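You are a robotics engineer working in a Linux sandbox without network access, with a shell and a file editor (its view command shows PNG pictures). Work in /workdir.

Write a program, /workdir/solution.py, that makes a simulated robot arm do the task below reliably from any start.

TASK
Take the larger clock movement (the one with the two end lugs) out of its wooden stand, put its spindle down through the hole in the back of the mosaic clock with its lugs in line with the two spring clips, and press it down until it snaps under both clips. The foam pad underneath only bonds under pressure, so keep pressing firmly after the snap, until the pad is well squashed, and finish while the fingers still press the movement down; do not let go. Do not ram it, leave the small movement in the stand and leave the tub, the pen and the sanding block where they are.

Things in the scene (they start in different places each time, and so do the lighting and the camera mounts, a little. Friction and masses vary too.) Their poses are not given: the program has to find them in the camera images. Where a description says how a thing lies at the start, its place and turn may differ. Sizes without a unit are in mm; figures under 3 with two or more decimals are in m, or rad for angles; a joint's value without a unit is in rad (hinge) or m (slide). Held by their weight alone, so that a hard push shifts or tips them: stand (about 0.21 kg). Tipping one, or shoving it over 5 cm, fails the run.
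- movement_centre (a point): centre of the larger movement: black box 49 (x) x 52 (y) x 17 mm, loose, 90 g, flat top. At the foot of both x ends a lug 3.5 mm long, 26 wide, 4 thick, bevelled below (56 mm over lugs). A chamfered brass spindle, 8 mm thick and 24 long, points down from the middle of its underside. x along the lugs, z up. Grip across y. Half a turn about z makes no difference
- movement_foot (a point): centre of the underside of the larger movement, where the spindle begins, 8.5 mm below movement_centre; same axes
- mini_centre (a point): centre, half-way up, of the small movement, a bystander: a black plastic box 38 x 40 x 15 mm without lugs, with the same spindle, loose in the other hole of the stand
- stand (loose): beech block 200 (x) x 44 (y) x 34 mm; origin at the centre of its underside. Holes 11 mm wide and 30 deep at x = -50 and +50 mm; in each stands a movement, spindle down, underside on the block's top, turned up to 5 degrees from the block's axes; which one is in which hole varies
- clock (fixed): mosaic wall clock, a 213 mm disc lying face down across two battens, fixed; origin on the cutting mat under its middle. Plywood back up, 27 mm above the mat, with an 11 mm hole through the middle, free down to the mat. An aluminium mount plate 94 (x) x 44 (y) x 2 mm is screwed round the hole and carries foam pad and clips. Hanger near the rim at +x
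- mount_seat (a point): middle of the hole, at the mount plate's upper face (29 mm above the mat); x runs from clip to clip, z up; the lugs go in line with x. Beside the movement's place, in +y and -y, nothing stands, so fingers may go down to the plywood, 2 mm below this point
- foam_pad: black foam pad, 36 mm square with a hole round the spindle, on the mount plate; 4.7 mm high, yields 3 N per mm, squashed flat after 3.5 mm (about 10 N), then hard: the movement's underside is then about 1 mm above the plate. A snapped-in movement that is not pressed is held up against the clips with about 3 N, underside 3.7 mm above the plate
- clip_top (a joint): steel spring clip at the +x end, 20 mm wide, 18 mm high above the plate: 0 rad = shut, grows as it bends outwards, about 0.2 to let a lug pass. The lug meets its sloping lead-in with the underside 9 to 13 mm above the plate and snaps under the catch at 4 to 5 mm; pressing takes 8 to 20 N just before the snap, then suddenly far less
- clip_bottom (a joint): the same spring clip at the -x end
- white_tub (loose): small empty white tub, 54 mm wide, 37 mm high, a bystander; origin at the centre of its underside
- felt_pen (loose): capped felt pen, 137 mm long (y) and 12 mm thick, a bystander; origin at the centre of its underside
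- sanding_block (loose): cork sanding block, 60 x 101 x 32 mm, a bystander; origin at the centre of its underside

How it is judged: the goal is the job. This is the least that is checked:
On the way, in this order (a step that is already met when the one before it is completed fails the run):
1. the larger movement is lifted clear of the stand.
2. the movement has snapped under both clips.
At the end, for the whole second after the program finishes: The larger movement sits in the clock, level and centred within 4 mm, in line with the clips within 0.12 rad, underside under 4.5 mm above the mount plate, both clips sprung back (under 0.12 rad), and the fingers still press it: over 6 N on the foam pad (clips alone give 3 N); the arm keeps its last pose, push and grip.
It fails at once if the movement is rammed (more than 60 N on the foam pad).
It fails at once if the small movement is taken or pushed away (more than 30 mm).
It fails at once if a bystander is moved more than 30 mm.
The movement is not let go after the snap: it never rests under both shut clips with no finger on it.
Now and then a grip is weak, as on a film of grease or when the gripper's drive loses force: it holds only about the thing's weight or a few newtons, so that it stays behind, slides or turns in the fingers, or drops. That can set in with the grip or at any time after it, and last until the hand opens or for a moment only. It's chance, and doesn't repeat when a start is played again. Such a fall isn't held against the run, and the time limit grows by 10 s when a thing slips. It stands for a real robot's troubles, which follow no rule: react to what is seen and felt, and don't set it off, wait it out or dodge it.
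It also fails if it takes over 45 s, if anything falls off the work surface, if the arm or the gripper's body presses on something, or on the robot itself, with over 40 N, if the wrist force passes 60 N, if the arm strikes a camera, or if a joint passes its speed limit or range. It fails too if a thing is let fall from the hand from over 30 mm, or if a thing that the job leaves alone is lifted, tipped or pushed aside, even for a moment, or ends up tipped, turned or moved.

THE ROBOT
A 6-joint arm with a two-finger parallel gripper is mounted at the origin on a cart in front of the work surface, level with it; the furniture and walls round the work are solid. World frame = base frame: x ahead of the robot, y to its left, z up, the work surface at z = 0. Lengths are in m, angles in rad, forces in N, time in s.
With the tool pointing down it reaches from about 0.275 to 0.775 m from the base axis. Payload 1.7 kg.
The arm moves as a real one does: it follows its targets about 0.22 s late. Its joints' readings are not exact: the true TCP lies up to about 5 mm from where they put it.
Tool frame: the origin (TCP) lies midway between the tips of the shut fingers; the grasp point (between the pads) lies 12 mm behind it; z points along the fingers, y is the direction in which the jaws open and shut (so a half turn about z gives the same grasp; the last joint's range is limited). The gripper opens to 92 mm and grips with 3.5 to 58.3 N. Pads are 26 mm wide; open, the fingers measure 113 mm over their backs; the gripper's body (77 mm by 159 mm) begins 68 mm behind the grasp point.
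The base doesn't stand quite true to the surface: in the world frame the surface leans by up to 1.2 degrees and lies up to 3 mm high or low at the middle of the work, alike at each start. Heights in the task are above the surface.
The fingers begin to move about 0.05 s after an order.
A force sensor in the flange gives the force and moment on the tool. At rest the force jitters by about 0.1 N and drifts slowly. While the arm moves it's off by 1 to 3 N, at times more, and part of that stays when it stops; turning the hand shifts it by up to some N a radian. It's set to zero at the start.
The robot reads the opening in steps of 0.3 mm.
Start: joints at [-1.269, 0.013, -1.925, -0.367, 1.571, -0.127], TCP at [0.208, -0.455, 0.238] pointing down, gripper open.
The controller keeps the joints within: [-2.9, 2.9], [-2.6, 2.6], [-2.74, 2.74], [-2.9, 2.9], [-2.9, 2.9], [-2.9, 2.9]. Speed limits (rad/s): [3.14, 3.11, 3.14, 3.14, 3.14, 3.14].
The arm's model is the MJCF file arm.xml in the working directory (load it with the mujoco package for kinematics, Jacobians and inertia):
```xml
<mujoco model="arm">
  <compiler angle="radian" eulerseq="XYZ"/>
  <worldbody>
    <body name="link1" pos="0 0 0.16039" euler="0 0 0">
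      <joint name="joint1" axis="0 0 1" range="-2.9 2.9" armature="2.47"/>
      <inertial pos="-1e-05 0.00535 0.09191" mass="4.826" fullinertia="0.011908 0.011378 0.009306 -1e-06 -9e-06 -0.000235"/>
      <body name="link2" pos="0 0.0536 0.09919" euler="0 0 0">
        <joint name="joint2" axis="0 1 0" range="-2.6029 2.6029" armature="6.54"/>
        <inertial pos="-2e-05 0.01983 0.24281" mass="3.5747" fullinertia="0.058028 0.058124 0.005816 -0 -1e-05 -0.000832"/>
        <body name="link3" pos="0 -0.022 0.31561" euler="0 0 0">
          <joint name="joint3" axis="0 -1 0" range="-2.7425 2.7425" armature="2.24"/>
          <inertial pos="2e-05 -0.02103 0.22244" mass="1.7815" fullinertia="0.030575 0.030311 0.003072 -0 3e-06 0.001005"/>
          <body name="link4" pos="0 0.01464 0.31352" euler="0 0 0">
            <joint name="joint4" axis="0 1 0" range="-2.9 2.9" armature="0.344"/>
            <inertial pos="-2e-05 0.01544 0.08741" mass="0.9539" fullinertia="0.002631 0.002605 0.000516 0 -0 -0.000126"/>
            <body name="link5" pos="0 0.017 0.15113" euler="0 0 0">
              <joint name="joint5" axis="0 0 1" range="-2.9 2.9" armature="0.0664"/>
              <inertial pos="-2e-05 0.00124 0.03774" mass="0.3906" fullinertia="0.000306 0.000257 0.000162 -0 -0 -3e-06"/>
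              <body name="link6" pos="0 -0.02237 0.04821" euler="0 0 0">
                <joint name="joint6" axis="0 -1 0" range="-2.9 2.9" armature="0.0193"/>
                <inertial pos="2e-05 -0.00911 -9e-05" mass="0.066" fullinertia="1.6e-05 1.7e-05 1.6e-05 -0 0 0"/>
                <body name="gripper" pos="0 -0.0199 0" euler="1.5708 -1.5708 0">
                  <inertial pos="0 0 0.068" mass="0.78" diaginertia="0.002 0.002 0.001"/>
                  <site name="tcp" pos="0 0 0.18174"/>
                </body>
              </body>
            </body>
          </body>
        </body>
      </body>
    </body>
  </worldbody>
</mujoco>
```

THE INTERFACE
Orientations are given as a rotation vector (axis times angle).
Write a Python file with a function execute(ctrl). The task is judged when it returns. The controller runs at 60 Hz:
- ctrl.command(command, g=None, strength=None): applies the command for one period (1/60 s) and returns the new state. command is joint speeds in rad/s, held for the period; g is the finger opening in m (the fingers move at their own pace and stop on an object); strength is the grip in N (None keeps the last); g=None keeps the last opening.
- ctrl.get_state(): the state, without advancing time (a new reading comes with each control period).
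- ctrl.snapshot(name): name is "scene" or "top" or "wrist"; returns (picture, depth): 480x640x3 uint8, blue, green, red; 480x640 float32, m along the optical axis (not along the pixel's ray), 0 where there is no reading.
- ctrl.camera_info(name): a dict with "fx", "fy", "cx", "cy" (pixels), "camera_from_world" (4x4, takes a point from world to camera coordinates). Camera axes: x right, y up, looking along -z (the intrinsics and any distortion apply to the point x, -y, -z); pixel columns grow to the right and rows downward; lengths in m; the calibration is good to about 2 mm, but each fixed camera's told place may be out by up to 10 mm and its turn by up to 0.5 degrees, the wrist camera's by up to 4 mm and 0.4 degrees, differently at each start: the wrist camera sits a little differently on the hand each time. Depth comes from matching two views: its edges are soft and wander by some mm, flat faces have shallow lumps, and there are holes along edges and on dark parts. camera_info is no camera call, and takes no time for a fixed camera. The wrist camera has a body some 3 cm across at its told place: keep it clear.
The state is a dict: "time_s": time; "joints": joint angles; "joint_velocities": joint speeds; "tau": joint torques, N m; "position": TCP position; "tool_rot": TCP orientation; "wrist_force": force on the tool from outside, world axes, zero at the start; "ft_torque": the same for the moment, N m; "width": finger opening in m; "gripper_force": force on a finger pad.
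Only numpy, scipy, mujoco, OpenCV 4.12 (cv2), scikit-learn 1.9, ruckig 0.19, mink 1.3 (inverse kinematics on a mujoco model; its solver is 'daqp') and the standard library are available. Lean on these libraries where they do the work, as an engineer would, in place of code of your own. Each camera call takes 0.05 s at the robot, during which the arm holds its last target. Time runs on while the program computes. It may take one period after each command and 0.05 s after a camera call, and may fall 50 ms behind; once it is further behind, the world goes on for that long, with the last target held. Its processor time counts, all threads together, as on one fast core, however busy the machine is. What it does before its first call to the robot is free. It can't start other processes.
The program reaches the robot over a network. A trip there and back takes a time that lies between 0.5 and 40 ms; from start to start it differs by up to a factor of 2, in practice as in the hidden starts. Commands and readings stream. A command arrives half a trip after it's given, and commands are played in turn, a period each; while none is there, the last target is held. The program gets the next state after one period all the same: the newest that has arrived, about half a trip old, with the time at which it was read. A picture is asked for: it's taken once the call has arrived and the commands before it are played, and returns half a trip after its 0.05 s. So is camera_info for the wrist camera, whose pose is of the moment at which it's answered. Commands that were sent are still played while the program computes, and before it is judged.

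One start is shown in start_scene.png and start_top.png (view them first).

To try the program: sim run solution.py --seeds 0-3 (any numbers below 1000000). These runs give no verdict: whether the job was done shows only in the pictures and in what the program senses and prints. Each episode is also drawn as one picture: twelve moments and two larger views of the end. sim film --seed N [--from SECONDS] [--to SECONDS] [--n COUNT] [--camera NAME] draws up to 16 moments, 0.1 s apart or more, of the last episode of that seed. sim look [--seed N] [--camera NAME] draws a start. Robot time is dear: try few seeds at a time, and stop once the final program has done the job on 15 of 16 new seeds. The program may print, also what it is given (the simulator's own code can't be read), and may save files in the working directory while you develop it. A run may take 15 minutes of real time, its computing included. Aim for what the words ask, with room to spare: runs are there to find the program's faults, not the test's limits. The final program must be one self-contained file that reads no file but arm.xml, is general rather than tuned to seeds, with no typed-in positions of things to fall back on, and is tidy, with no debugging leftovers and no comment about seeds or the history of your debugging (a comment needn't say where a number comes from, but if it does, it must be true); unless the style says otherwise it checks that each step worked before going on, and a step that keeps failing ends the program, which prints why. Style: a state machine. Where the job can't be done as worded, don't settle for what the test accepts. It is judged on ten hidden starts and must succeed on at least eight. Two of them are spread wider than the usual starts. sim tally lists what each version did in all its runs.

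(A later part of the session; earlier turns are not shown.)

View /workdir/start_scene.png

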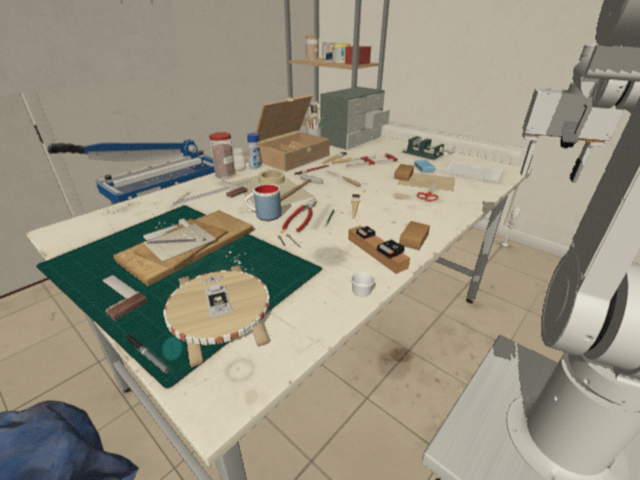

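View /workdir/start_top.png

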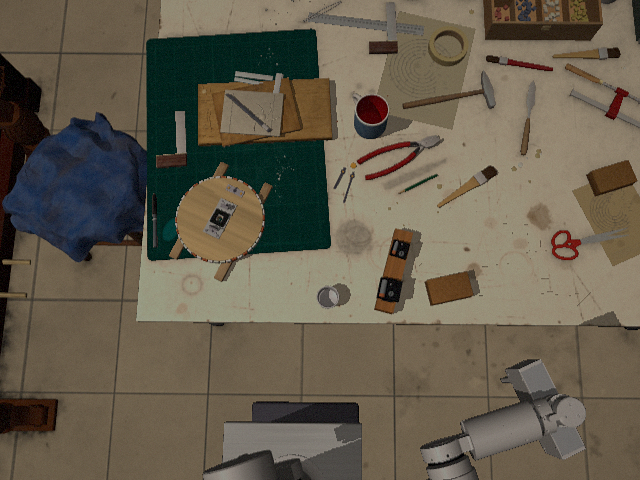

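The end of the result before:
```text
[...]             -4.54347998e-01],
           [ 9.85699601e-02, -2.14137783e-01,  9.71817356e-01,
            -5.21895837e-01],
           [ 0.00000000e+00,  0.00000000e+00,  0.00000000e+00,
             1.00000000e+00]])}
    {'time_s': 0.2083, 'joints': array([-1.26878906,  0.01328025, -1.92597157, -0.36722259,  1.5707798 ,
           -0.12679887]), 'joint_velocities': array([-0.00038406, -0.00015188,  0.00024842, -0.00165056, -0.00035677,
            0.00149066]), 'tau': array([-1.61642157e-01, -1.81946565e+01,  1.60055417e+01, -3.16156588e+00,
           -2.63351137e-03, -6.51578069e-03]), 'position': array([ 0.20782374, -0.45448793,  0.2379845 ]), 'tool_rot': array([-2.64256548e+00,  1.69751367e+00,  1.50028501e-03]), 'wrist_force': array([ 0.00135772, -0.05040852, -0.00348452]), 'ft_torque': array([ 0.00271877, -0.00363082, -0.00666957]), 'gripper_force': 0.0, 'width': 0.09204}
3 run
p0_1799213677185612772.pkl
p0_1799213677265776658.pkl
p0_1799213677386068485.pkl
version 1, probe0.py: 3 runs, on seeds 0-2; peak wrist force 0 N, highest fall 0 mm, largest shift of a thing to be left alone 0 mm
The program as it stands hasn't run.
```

```bash
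cd /workdir; cat > an0.py <<'E'
import numpy as np,pickle,glob,cv2
from scipy.spatial.transform import Rotation as R
np.set_printoptions(precision=4,suppress=True)
rows=[]
for f in sorted(glob.glob('data/p0*')):
    d=pickle.load(open(f,'rb'))
    s=d['state'];T=np.eye(4);T[:3,:3]=R.from_rotvec(s['tool_rot']).as_matrix();T[:3,3]=s['position']
    print(T);print(np.linalg.inv(T)@np.linalg.inv(d['wrist'][1]['camera_from_world']))
    for n in('top','scene'): print(n,np.linalg.inv(d[n][1]['camera_from_world'])[:3,3])
    (im,dep),ci=d['top']
    v,u=np.mgrid[:480,:640]
    P=np.stack([(u-ci['cx'])/ci['fx']*dep,-(v-ci['cy'])/ci['fy']*dep,-dep],-1)
    W=np.linalg.inv(ci['camera_from_world']);P=P@W[:3,:3].T+W[:3,3]
    h=cv2.applyColorMap(np.clip((P[...,2]+.02)/.09*255,0,255).astype('u1'),cv2.COLORMAP_TURBO);h[dep==0]=0
    wd=d['wrist'][0][1]; print(wd[wd>0].min())
    w=cv2.applyColorMap(np.clip(wd/.5*255,0,255).astype('u1'),cv2.COLORMAP_TURBO);w[wd==0]=0
    c=lambda a:cv2.resize(a[90:350,130:510],(702,480),interpolation=cv2.INTER_NEAREST)
    rows.append(np.hstack([c(im),c(h),w]))
cv2.imwrite('m.png',np.vstack(rows))
E
python3 an0.py
```

View /workdir/m.png

```text
[[ 0.4158 -0.9095 -0.0004  0.2078]
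 [-0.9095 -0.4158  0.0012 -0.4545]
 [-0.0012 -0.0001 -1.      0.238 ]
 [ 0.      0.      0.      1.    ]]
[[ 0.0002  0.9721  0.2345  0.0646]
 [ 1.     -0.0001 -0.0007  0.005 ]
 [-0.0007  0.2345 -0.9721 -0.1622]
 [ 0.      0.      0.      1.    ]]
top [ 0.23   -0.0952  1.4817]
scene [0.0569 0.438  0.5345]
0.051101062
[[ 0.4158 -0.9095 -0.0004  0.2078]
 [-0.9095 -0.4158  0.0013 -0.4545]
 [-0.0013 -0.0002 -1.      0.2379]
 [ 0.      0.      0.      1.    ]]
[[ 0.0003  0.9721  0.2345  0.0646]
 [ 1.     -0.0001 -0.0008  0.005 ]
 [-0.0008  0.2345 -0.9721 -0.1622]
 [ 0.      0.      0.      1.    ]]
top [ 0.2406 -0.0856  1.4486]
scene [0.0808 0.4547 0.5291]
0.050014824
[[ 0.4157 -0.9095 -0.0004  0.2078]
 [-0.9095 -0.4157  0.0013 -0.4545]
 [-0.0013 -0.0002 -1.      0.2379]
 [ 0.      0.      0.      1.    ]]
[[ 0.0003  0.9721  0.2344  0.0646]
 [ 1.     -0.0001 -0.0008  0.005 ]
 [-0.0007  0.2344 -0.9721 -0.1622]
 [ 0.      0.      0.      1.    ]]
top [ 0.2457 -0.0765  1.4563]
scene [0.0629 0.4351 0.53  ]
0.05019559
```

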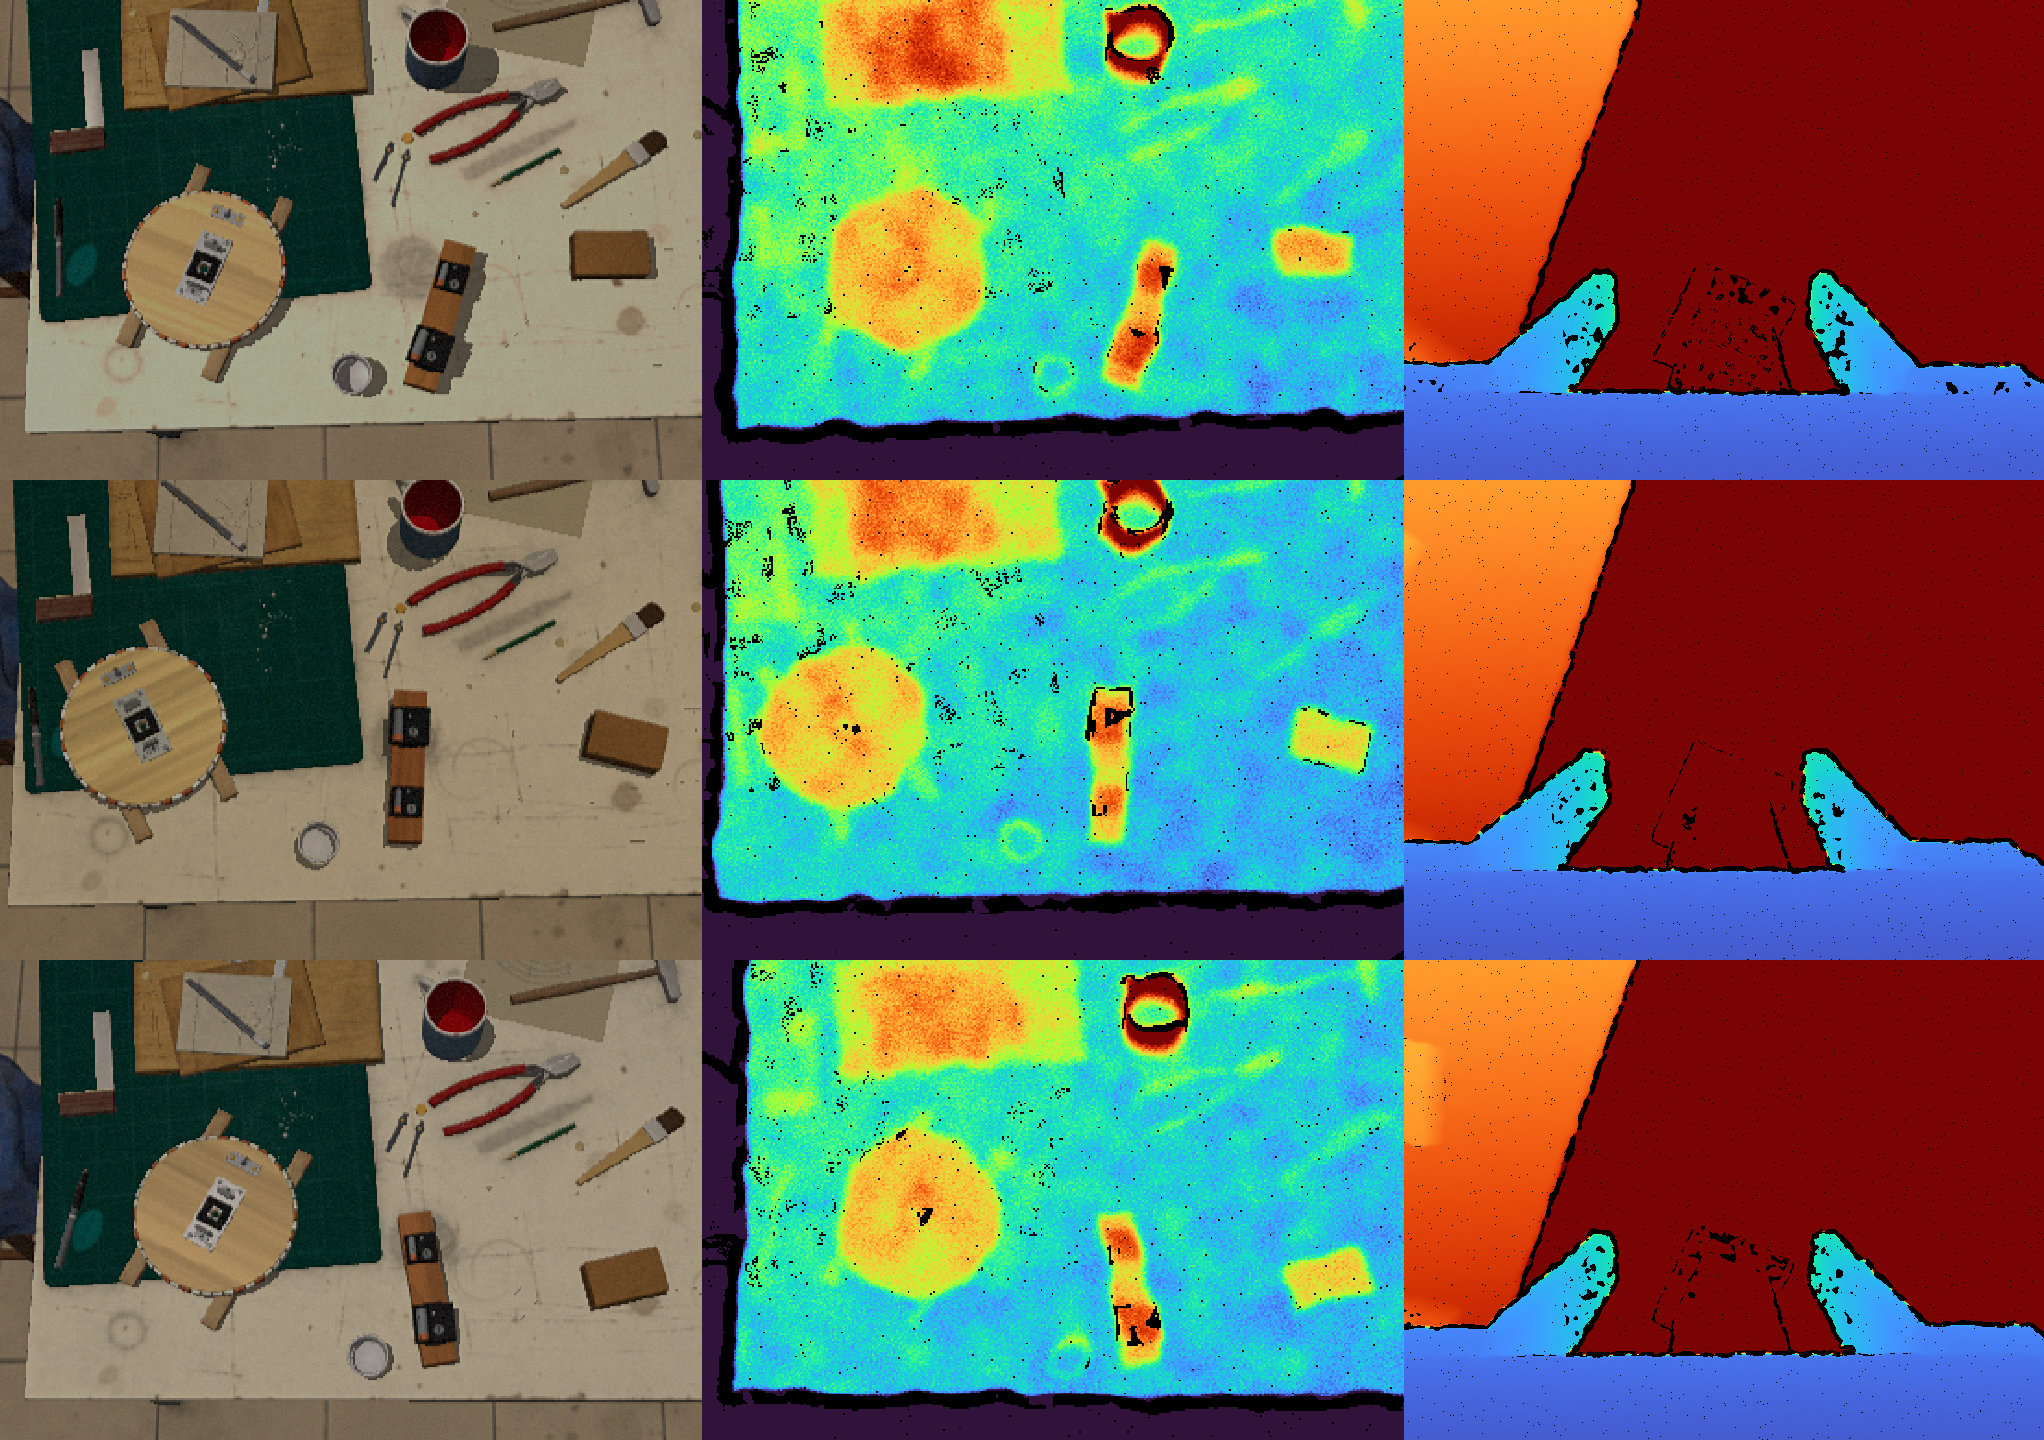

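```bash
cd /workdir; cat > base.py <<'E'
import cv2, mink, mujoco, numpy as np, ruckig
from scipy.spatial.transform import Rotation
cv2.setNumThreads(1)
DT=1/60
def pose(p=(0,0,0), rotvec=(0,0,0)):
    T=np.eye(4); T[:3,:3]=Rotation.from_rotvec(rotvec).as_matrix(); T[:3,3]=p; return T
def apply(T,P): return P@T[:3,:3].T+T[:3,3]
inv=np.linalg.inv
FLIP=pose(rotvec=(np.pi,0,0))
class View:
    def __init__(s,im,dep,ci,W=None):
        s.im,s.dep,s.ci=im,dep,ci; s.W=inv(ci['camera_from_world']) if W is None else W
    def cloud(s,step=1):
        ci=s.ci; v,u=np.mgrid[:480:step,:640:step]; d=s.dep[::step,::step]; ok=d>0
        P=np.stack([(u-ci['cx'])/ci['fx']*d,-(v-ci['cy'])/ci['fy']*d,-d],-1)[ok]
        return apply(s.W,P)
    def project(s,P):
        Q=apply(inv(s.W),P);ci=s.ci
        return np.stack([ci['cx']+ci['fx']*Q[...,0]/-Q[...,2],ci['cy']+ci['fy']*Q[...,1]/Q[...,2]],-1)
    def sample(s,img,P):
        return cv2.remap(img,s.project(P).astype('f4'),None,cv2.INTER_LINEAR)
def fit_plane(P,bands):
    c=np.array([0,0,np.median(P[:,2])]);A=np.c_[P[:,:2],np.ones(len(P))]
    for b in bands:
        k=abs(A@c-P[:,2])<b; c=np.linalg.lstsq(A[k],P[k,2],rcond=None)[0]
    return c
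def survey(v,dbg=None):
    P=v.cloud(); P=P[(abs(P[:,2])<.1)&(P[:,0]>.2)&(np.hypot(P[:,0],P[:,1])<.9)]
    c=fit_plane(P[::10],(.02,.01,.006,.005))
    h=P[:,2]-P[:,:2]@c[:2]-c[2]
    res=.003; xs=np.arange(.2,.9,res); ys=np.arange(-.9,.9,res)
    ij=np.round((P[:,:2]-[xs[0],ys[0]])/res).astype(int); ij=np.minimum(ij,[len(xs)-1,len(ys)-1])
    H=np.zeros((len(xs),len(ys)),'f4');N=H.copy(); np.add.at(H,tuple(ij.T),h);np.add.at(N,tuple(ij.T),1)
    H=cv2.GaussianBlur(H,(0,0),1.2)/(cv2.GaussianBlur(N,(0,0),1.2)+1e-6); H=np.clip(H,0,.07)
    X,Y=np.meshgrid(xs,ys,indexing='ij')
    def best(T):
        r=cv2.matchTemplate(cv2.copyMakeBorder(H,n,n,n,n,0),T[0].astype('f4'),cv2.TM_SQDIFF,mask=T[1].astype('f4'))/T[1].sum()
        i=np.unravel_index(r.argmin(),r.shape); r2=r.copy(); r2[np.hypot(X-X[i],Y-Y[i])<.1]=1
        return np.sqrt(r[i]),X[i],Y[i],np.sqrt(r2.min())
    n=43;a,b=np.mgrid[-n:n+1,-n:n+1]*res
    r=np.hypot(a,b); clock=best(((r<.1065)*.029,r<.127))
    out=[]
    for t in np.radians(np.arange(-90,90,7.5)):
        x=a*np.cos(t)+b*np.sin(t);y=-a*np.sin(t)+b*np.cos(t)
        T=((abs(x)<.1)&(abs(y)<.022))*.034+((abs(abs(x)-.05)<.022)&(abs(y)<.022))*.014
        out.append(best((cv2.GaussianBlur(T,(0,0),1.5),(abs(x)<.115)&(abs(y)<.04)))+(t,))
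    return c,clock,min(out),min(o[3] for o in out)
class Arm:
    def __init__(s,ctrl):
        s.model=mujoco.MjModel.from_xml_path('arm.xml'); s.cfg=mink.Configuration(s.model)
        s.task=mink.FrameTask('tcp','site',1.,.3); s.ctrl=ctrl; s.st=ctrl.get_state(); s.q=s.st['joints'].copy(); s.target=s.fk(s.q); s.log=[]
    def fk(s,q):
        s.cfg.update(q); return s.cfg.get_transform_frame_to_world('tcp','site').as_matrix()
    def step(s,T=None,g=None,strength=None):
        v=np.zeros(6)
        if T is not None:
            s.cfg.update(s.q); s.task.set_target(mink.SE3.from_matrix(T))
            for _ in range(2): s.cfg.integrate_inplace(mink.solve_ik(s.cfg,[s.task],DT,'daqp',damping=1e-8),DT)
            v=(s.cfg.q-s.q)/DT; v/=max(1,abs(v).max()/2.3); s.q=s.q+v*DT; s.target=T
        s.st=s.ctrl.command(v,g,strength); s.log.append((s.st,s.q.copy(),s.target.copy()))
    def wait(s,t,**k):
        for _ in range(round(t/DT)): s.step(**k)
    def move(s,T,v=.5,a=1.5,stop=None):
        A=s.target.copy(); d=T[:3,3]-A[:3,3]; w=Rotation.from_matrix(T[:3,:3]@A[:3,:3].T).as_rotvec()
        L=max(np.linalg.norm(d),np.linalg.norm(w)*.3,1e-6)
        i=ruckig.InputParameter(1); i.current_position=[0];i.target_position=[L];i.max_velocity=[v];i.max_acceleration=[a];i.max_jerk=[a*8]
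        tr=ruckig.Trajectory(1); ruckig.Ruckig(1).calculate(i,tr)
        for t in np.arange(DT,tr.duration+DT,DT):
            f=tr.at_time(min(t,tr.duration))[0][0]/L; B=pose(A[:3,3]+f*d,f*w); B[:3,:3]=B[:3,:3]@A[:3,:3]; s.step(B)
            if stop and stop(): return True
    @property
    def tool(s): return pose(s.st['position'],s.st['tool_rot'])
E
cat > an1.py <<'E'
from base import *
import pickle,glob,time
np.set_printoptions(precision=4,suppress=True)
for f in sorted(glob.glob('data/p0*')):
    d=pickle.load(open(f,'rb'));t=time.process_time()
    r=survey(View(*d['top'][0],d['top'][1]));print([np.array(x) for x in r],time.process_time()-t)
    print(np.std((d['top'][0][1]-d['top2'][0][1])[250:300,450:550][(d['top'][0][1]*d['top2'][0][1])[250:300,450:550]>0]))
E
python3 an1.py
```

```text
[array([ 0.0219,  0.0092, -0.0028]), array([0.0069, 0.599 , 0.141 , 0.018 ]), array([ 0.0072,  0.527 , -0.171 ,  0.0162, -0.2618]), array(0.0159)] 0.677332507
0.0054940553
[array([ 0.0162,  0.0142, -0.0019]), array([0.0064, 0.605 , 0.219 , 0.0181]), array([ 0.0059,  0.545 , -0.129 ,  0.0166,  0.    ]), array(0.0154)] 0.6683505460000001
0.005080725
[array([ 0.0144,  0.008 , -0.0011]), array([0.0066, 0.629 , 0.135 , 0.0184]), array([ 0.0066,  0.527 , -0.144 ,  0.0163,  0.1309]), array(0.015)] 0.6707223600000001
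0.0050798804
```

```bash
cd /workdir; cat base.py > probe1.py; cat >> probe1.py <<'E'
import pickle,time
def execute(ctrl):
    D={}
    D['top']=(*ctrl.snapshot('top'),ctrl.camera_info('top'))
    c,clock,stand,_=survey(View(*D['top'])); print(c,clock,stand)
    arm=Arm(ctrl)
    def snap(n):
        arm.wait(.5); D[n]=(*ctrl.snapshot('wrist'),ctrl.camera_info('wrist'),ctrl.get_state(),arm.target.copy())
    def at(x,y,z,t,back=0): return pose((x,y,z+c@[x,y,1]),(0,0,t))@pose((-back,0,0))@FLIP
    arm.move(at(stand[1],stand[2],.14,stand[4],.02)); snap('s1')
    arm.move(at(stand[1],stand[2],.08,stand[4],-.03)); snap('s2')
    arm.move(at(stand[1],stand[2],.08,stand[4],.07)); snap('s3')
    arm.move(at(stand[1],stand[2],.08,stand[4],.114)); snap('s4')
    arm.move(at(clock[1],clock[2],.12,0,.04)); snap('c1')
    arm.move(at(clock[1],clock[2],.07,0,.06)); snap('c2')
    arm.wait(1,g=.052)
    arm.move(at(clock[1],clock[2],.07,0,.0)); snap('c3')
    arm.wait(1,g=0); snap('c4')
    D['log']=arm.log
    pickle.dump(D,open(f'data/p1_{time.time_ns()}.pkl','wb'))
E
sim run probe1.py --seeds 3-4; cat > an2.py <<'E'
from base import *
import pickle,glob
for k,f in enumerate(sorted(glob.glob('data/p1*'))):
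    d=pickle.load(open(f,'rb'))
    I=[d[n][0] for n in 's1 s2 s3 s4 c1 c2 c3 c4'.split()]
    I.append(I[0]*0)
    cv2.imwrite(f'm{k}.png',np.vstack([np.hstack(I[i:i+3]) for i in (0,3,6)]))
E
python3 an2.py
```

View /workdir/m0.png

```text
seed 3: ran (13.45 s, 0.48 s of it while the program computed)
  peaks (forces smoothed over 0.04 s; joint_speed as a share of its limit): {'wrist_N': 1.1, 'joint_speed': 0.33}
  printed:
    [ 0.01304552  0.00120568 -0.00314811] (np.float64(0.006416818439471092), np.float64(0.5780000000000003), np.float64(0.123000000000001), np.float64(0.01863483693378056)) (np.float64(0.006189896034967136), np.float64(0.5450000000000004), np.float64(-0.11399999999999932), np.float64(0.016581502618599104), np.float64(-0.2617993877991494))
seed 4: ran (13.55 s, 0.36 s of it while the program computed)
  peaks (forces smoothed over 0.04 s; joint_speed as a share of its limit): {'wrist_N': 1.12, 'joint_speed': 0.31}
  printed:
    [ 0.0149029   0.00703812 -0.0150267 ] (np.float64(0.006898426950075613), np.float64(0.6410000000000005), np.float64(0.16200000000000092), np.float64(0.018062006393315486)) (np.float64(0.006728150419090004), np.float64(0.5300000000000002), np.float64(-0.27899999999999947), np.float64(0.015415662647816972), np.float64(-0.2617993877991494))
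seed 3 drawn, picture: /workdir/pics/film_5_3.png
seed 4 drawn, picture: /workdir/pics/film_5_4.png
2 run
```

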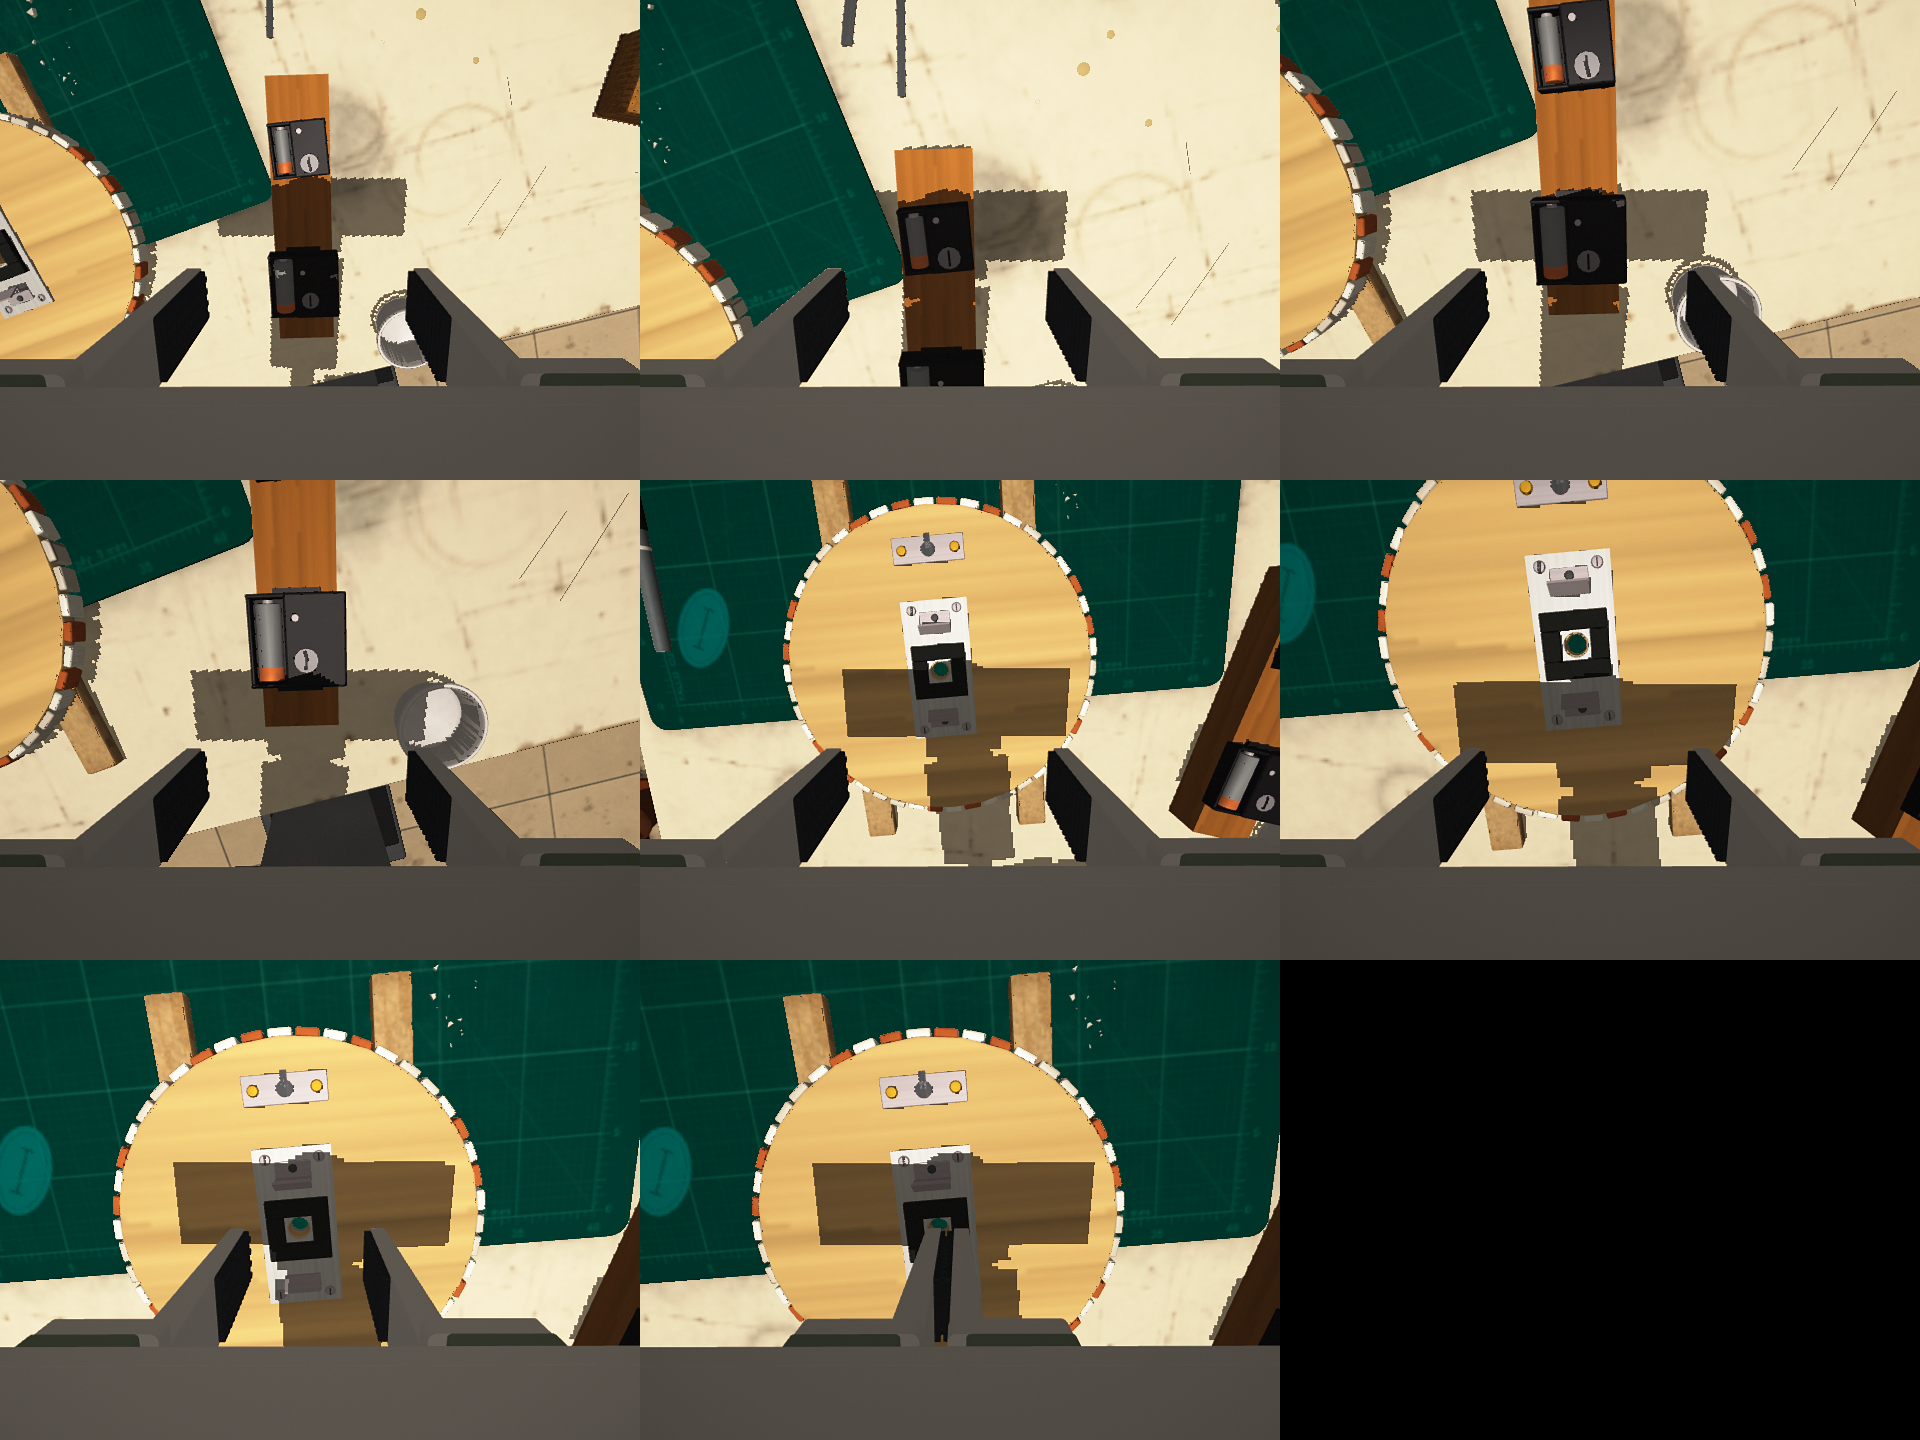

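```bash
cd /workdir; cat > an3.py <<'E'
from base import *
import pickle,glob
np.set_printoptions(precision=4,suppress=True,linewidth=150)
rows=[]
for k,f in enumerate(sorted(glob.glob('data/p1*'))):
    d=pickle.load(open(f,'rb'))
    r1=[];r2=[]
    for n in 's1 s2 s3 s4 c1 c2 c3'.split():
        im,dep,ci,st,tg=d[n]; v=View(im,dep,ci); P=v.cloud()
        tool=pose(st['position'],st['tool_rot'])
        if n[0]=='s':
            Q=P[abs(P[:,2])<.02]; c=fit_plane(Q,(.01,.004,.002)); 
        else:
            Q=P[(abs(P[:,2]-.035)<.012)&(np.hypot(*(P[:,:2]-d['c3'][4][:2,3]).T)<.095)]; c=fit_plane(Q,(.01,.004,.002))
        res=Q[:,2]-Q[:,:2]@c[:2]-c[2]
        ref=d['c3' if n[0]=='c' else 's1'][4][:2,3]
        print(n,c,'z',round(c@[*ref,1],4),'sd',res[abs(res)<.003].std().round(5),'track',(st['position']-tg[:3,3])*1e3,(inv(tool)@v.W)[:3,3])
        if n in('s3','s4','c2'):
            H=np.zeros(dep.shape);H[dep>0]=P[:,2]-P[:,:2]@c[:2]-c[2]
            lo,hi=(.025,.06) if n[0]=='s' else (-.005,.02)
            h=cv2.applyColorMap(np.clip((H-lo)/(hi-lo)*255,0,255).astype('u1'),cv2.COLORMAP_TURBO);h[dep==0]=0
            y0=130 if n=='s3' else 55
            cr=lambda a:cv2.resize(a[y0:y0+210,200:410],None,fx=2.4,fy=2.4,interpolation=cv2.INTER_NEAREST)
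            r1.append(cr(im));r2.append(cr(h))
    rows+= [np.vstack(r1),np.vstack(r2)]
    L=d['log']
    if k==0:
        for s,q,T in L[60:230:5]: print(s['time_s'],(s['position']-T[:3,3])*1e3,T[:3,3],s['wrist_force'])
        print([ (s['time_s'],s['width'],s['gripper_force']) for s,q,T in L[-92::5]])
cv2.imwrite('m.png',np.hstack(rows))
E
python3 an3.py
```

View /workdir/m.png

```text
s1 [ 0.0137  0.0102 -0.0036] z 0.0024 sd 0.00114 track [-0.2966 -0.6405  0.7659] [ 0.0646  0.005  -0.1622]
s2 [ 0.0095  0.0141 -0.0005] z 0.0029 sd 0.00108 track [ 0.1061 -0.0664  1.0287] [ 0.0646  0.005  -0.1622]
s3 [ 0.018   0.0088 -0.0062] z 0.0023 sd 0.00109 track [0.662  0.0813 0.0439] [ 0.0646  0.005  -0.1622]
s4 [ 0.0176  0.0061 -0.0067] z 0.0019 sd 0.00105 track [ 0.4298 -0.1406  0.1808] [ 0.0646  0.0051 -0.1622]
c1 [0.0104 0.0044 0.0269] z 0.0334 sd 0.00092 track [ 0.0105 -0.7376  0.4905] [ 0.0646  0.0051 -0.1622]
c2 [0.0102 0.0043 0.0267] z 0.0331 sd 0.0009 track [0.5443 0.0369 0.9021] [ 0.0646  0.0051 -0.1622]
c3 [0.0095 0.0048 0.0275] z 0.0336 sd 0.00094 track [-0.2449  0.3105  0.4334] [ 0.0646  0.0051 -0.1622]
1.4917 [-68.6035 -80.0633  24.9058] [ 0.4688 -0.1707  0.1607] [-0.5745  0.3744 -2.2067]
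1.575 [-66.1929 -75.9643  22.7724] [ 0.493  -0.1444  0.1535] [-1.9387 -0.9641  0.253 ]
1.6583 [-57.1231 -66.1246  20.2252] [ 0.5106 -0.1253  0.1483] [-1.7514  1.316   0.4509]
1.7417 [-43.7489 -51.2511  16.2401] [ 0.5212 -0.1136  0.1451] [ 0.9921 -1.4908  1.0081]
1.825 [-28.6779 -33.7114  11.1428] [ 0.5253 -0.1092  0.1439] [-0.657   0.3051  0.0247]
1.9083 [-15.8116 -18.2866   6.5339] [ 0.5257 -0.1088  0.1438] [-0.47    0.0732 -1.5447]
1.9917 [-8.0756 -8.8799  3.7779] [ 0.5257 -0.1088  0.1438] [-0.9951  1.2628 -0.4845]
2.075 [-4.1588 -4.3729  2.4683] [ 0.5257 -0.1088  0.1438] [-1.8498  0.8409 -0.3997]
2.1583 [-2.1886 -2.478   1.9445] [ 0.5257 -0.1088  0.1438] [-2.0072  0.012  -0.433 ]
2.2417 [-1.2038 -1.5977  1.54  ] [ 0.5257 -0.1088  0.1438] [-1.7497  0.4566 -0.4799]
2.325 [-0.6451 -1.1106  1.2119] [ 0.5257 -0.1088  0.1438] [-1.8199  0.1634 -0.2568]
2.4583 [-0.2472 -0.6187  0.7367] [ 0.5257 -0.1088  0.1438] [-1.8514 -0.2387 -0.358 ]
2.5417 [-1.3429 -0.0637  2.0844] [ 0.5269 -0.1092  0.1423] [-1.8418  0.0306 -0.5402]
2.625 [-7.1449  1.6306  9.4823] [ 0.5331 -0.1108  0.1347] [-1.2519  0.2808 -0.6161]
2.7083 [-16.6506   4.3063  22.5057] [ 0.5446 -0.1139  0.1203] [-2.1736  0.1982 -0.2626]
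2.7917 [-24.2882   6.3811  33.9005] [ 0.5579 -0.1175  0.1038] [-1.6698 -0.5103  0.5646]
2.875 [-25.9873   6.838   36.7769] [ 0.5685 -0.1203  0.0906] [-1.8172 -0.7001 -0.2569]
2.9583 [-20.4341   5.3409  28.9037] [ 0.5733 -0.1216  0.0847] [-0.9209 -0.2362 -0.6207]
3.0417 [-12.2215   3.0826  16.1424] [ 0.574  -0.1218  0.0838] [-1.7418 -0.7838 -0.695 ]
3.125 [-6.5386  1.5581  6.563 ] [ 0.574  -0.1218  0.0838] [-2.202   0.7048 -1.1075]
3.2083 [-3.473   0.8028  2.1495] [ 0.574  -0.1218  0.0838] [-1.5953 -0.0823 -0.8438]
3.2917 [-1.6281  0.3608  1.4734] [ 0.574  -0.1218  0.0838] [-1.7357 -0.0429 -0.5638]
3.375 [-0.5061  0.0661  1.8158] [ 0.574  -0.1218  0.0838] [-1.67   -0.0047 -0.2468]
3.4583 [ 0.0085 -0.0671  1.7753] [ 0.574  -0.1218  0.0838] [-2.0206  0.1324 -0.4961]
3.5417 [ 0.1073 -0.0782  1.3459] [ 0.574  -0.1218  0.0838] [-1.9777  0.8169 -0.2096]
3.6833 [ 1.2367 -0.355   0.7447] [ 0.5729 -0.1215  0.0838] [-1.4484  0.0231 -0.2088]
3.7667 [ 8.9756 -2.444   0.7017] [ 0.5652 -0.1194  0.0838] [-1.5092  0.2624 -0.4307]
3.85 [25.7214 -6.9067  0.2985] [ 0.5478 -0.1147  0.0838] [-1.2106 -0.318  -0.1466]
3.9333 [ 42.4077 -10.9495  -1.4841] [ 0.5242 -0.1084  0.0838] [0.1971 0.4987 0.2424]
4.0167 [ 52.0696 -12.7154  -2.2213] [ 0.501  -0.1022  0.0838] [ 0.6104 -0.9157 -0.3901]
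4.1 [ 49.8427 -11.0095  -2.0672] [ 0.4847 -0.0978  0.0838] [-0.6647 -0.0092 -0.0175]
4.1833 [36.413  -6.6846 -1.773 ] [ 0.4781 -0.0961  0.0838] [-0.6868  0.7755 -1.8264]
4.2667 [20.6254 -2.3225 -1.3575] [ 0.4774 -0.0959  0.0838] [-0.4985  0.6363 -0.7754]
4.35 [10.3728  0.4371 -0.9954] [ 0.4774 -0.0959  0.0838] [-2.1722 -0.3685 -0.8767]
[(10.475, 0.052104, 0.0), (10.6083, 0.050856, 0.0), (10.6917, 0.035568, 0.0), (10.775, 0.014352, 0.0), (10.8583, 0.002496, 0.0), (10.9417, 0.000624, 0.0), (11.025, 0.000312, 0.0), (11.1083, 0.000312, 0.0), (11.1917, 0.000312, 0.0), (11.275, 0.000312, 0.0), (11.3583, 0.000312, 0.0), (11.4417, 0.000312, 0.0), (11.525, 0.000312, 0.0), (11.6083, 0.000312, 0.0), (11.6917, 0.000312, 0.0), (11.775, 0.000312, 0.0), (11.8583, 0.000312, 0.0), (11.9417, 0.000312, 0.0), (12.025, 0.000312, 0.0)]
s1 [ 0.0073  0.0033 -0.0064] z -0.0036 sd 0.00082 track [-0.3722 -0.5645  0.8737] [ 0.0646  0.005  -0.1622]
s2 [ 0.0068  0.0032 -0.0061] z -0.0035 sd 0.00074 track [ 0.0926 -0.1306  1.0933] [ 0.0646  0.0051 -0.1622]
s3 [ 0.0076  0.003  -0.0068] z -0.0038 sd 0.00071 track [0.7725 0.0509 0.0502] [ 0.0646  0.005  -0.1622]
s4 [ 0.0073  0.003  -0.007 ] z -0.0041 sd 0.00071 track [ 0.422 -0.16   0.191] [ 0.0646  0.0051 -0.1622]
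c1 [0.0108 0.0011 0.0229] z 0.03 sd 0.00091 track [ 0.0023 -0.7417  0.5996] [ 0.0646  0.005  -0.1622]
c2 [0.0105 0.001  0.0228] z 0.0296 sd 0.0009 track [0.5229 0.0968 0.9394] [ 0.0647  0.0051 -0.1622]
c3 [0.0095 0.0005 0.024 ] z 0.0301 sd 0.00095 track [-0.2709  0.4833  0.49  ] [ 0.0646  0.0051 -0.1622]
```

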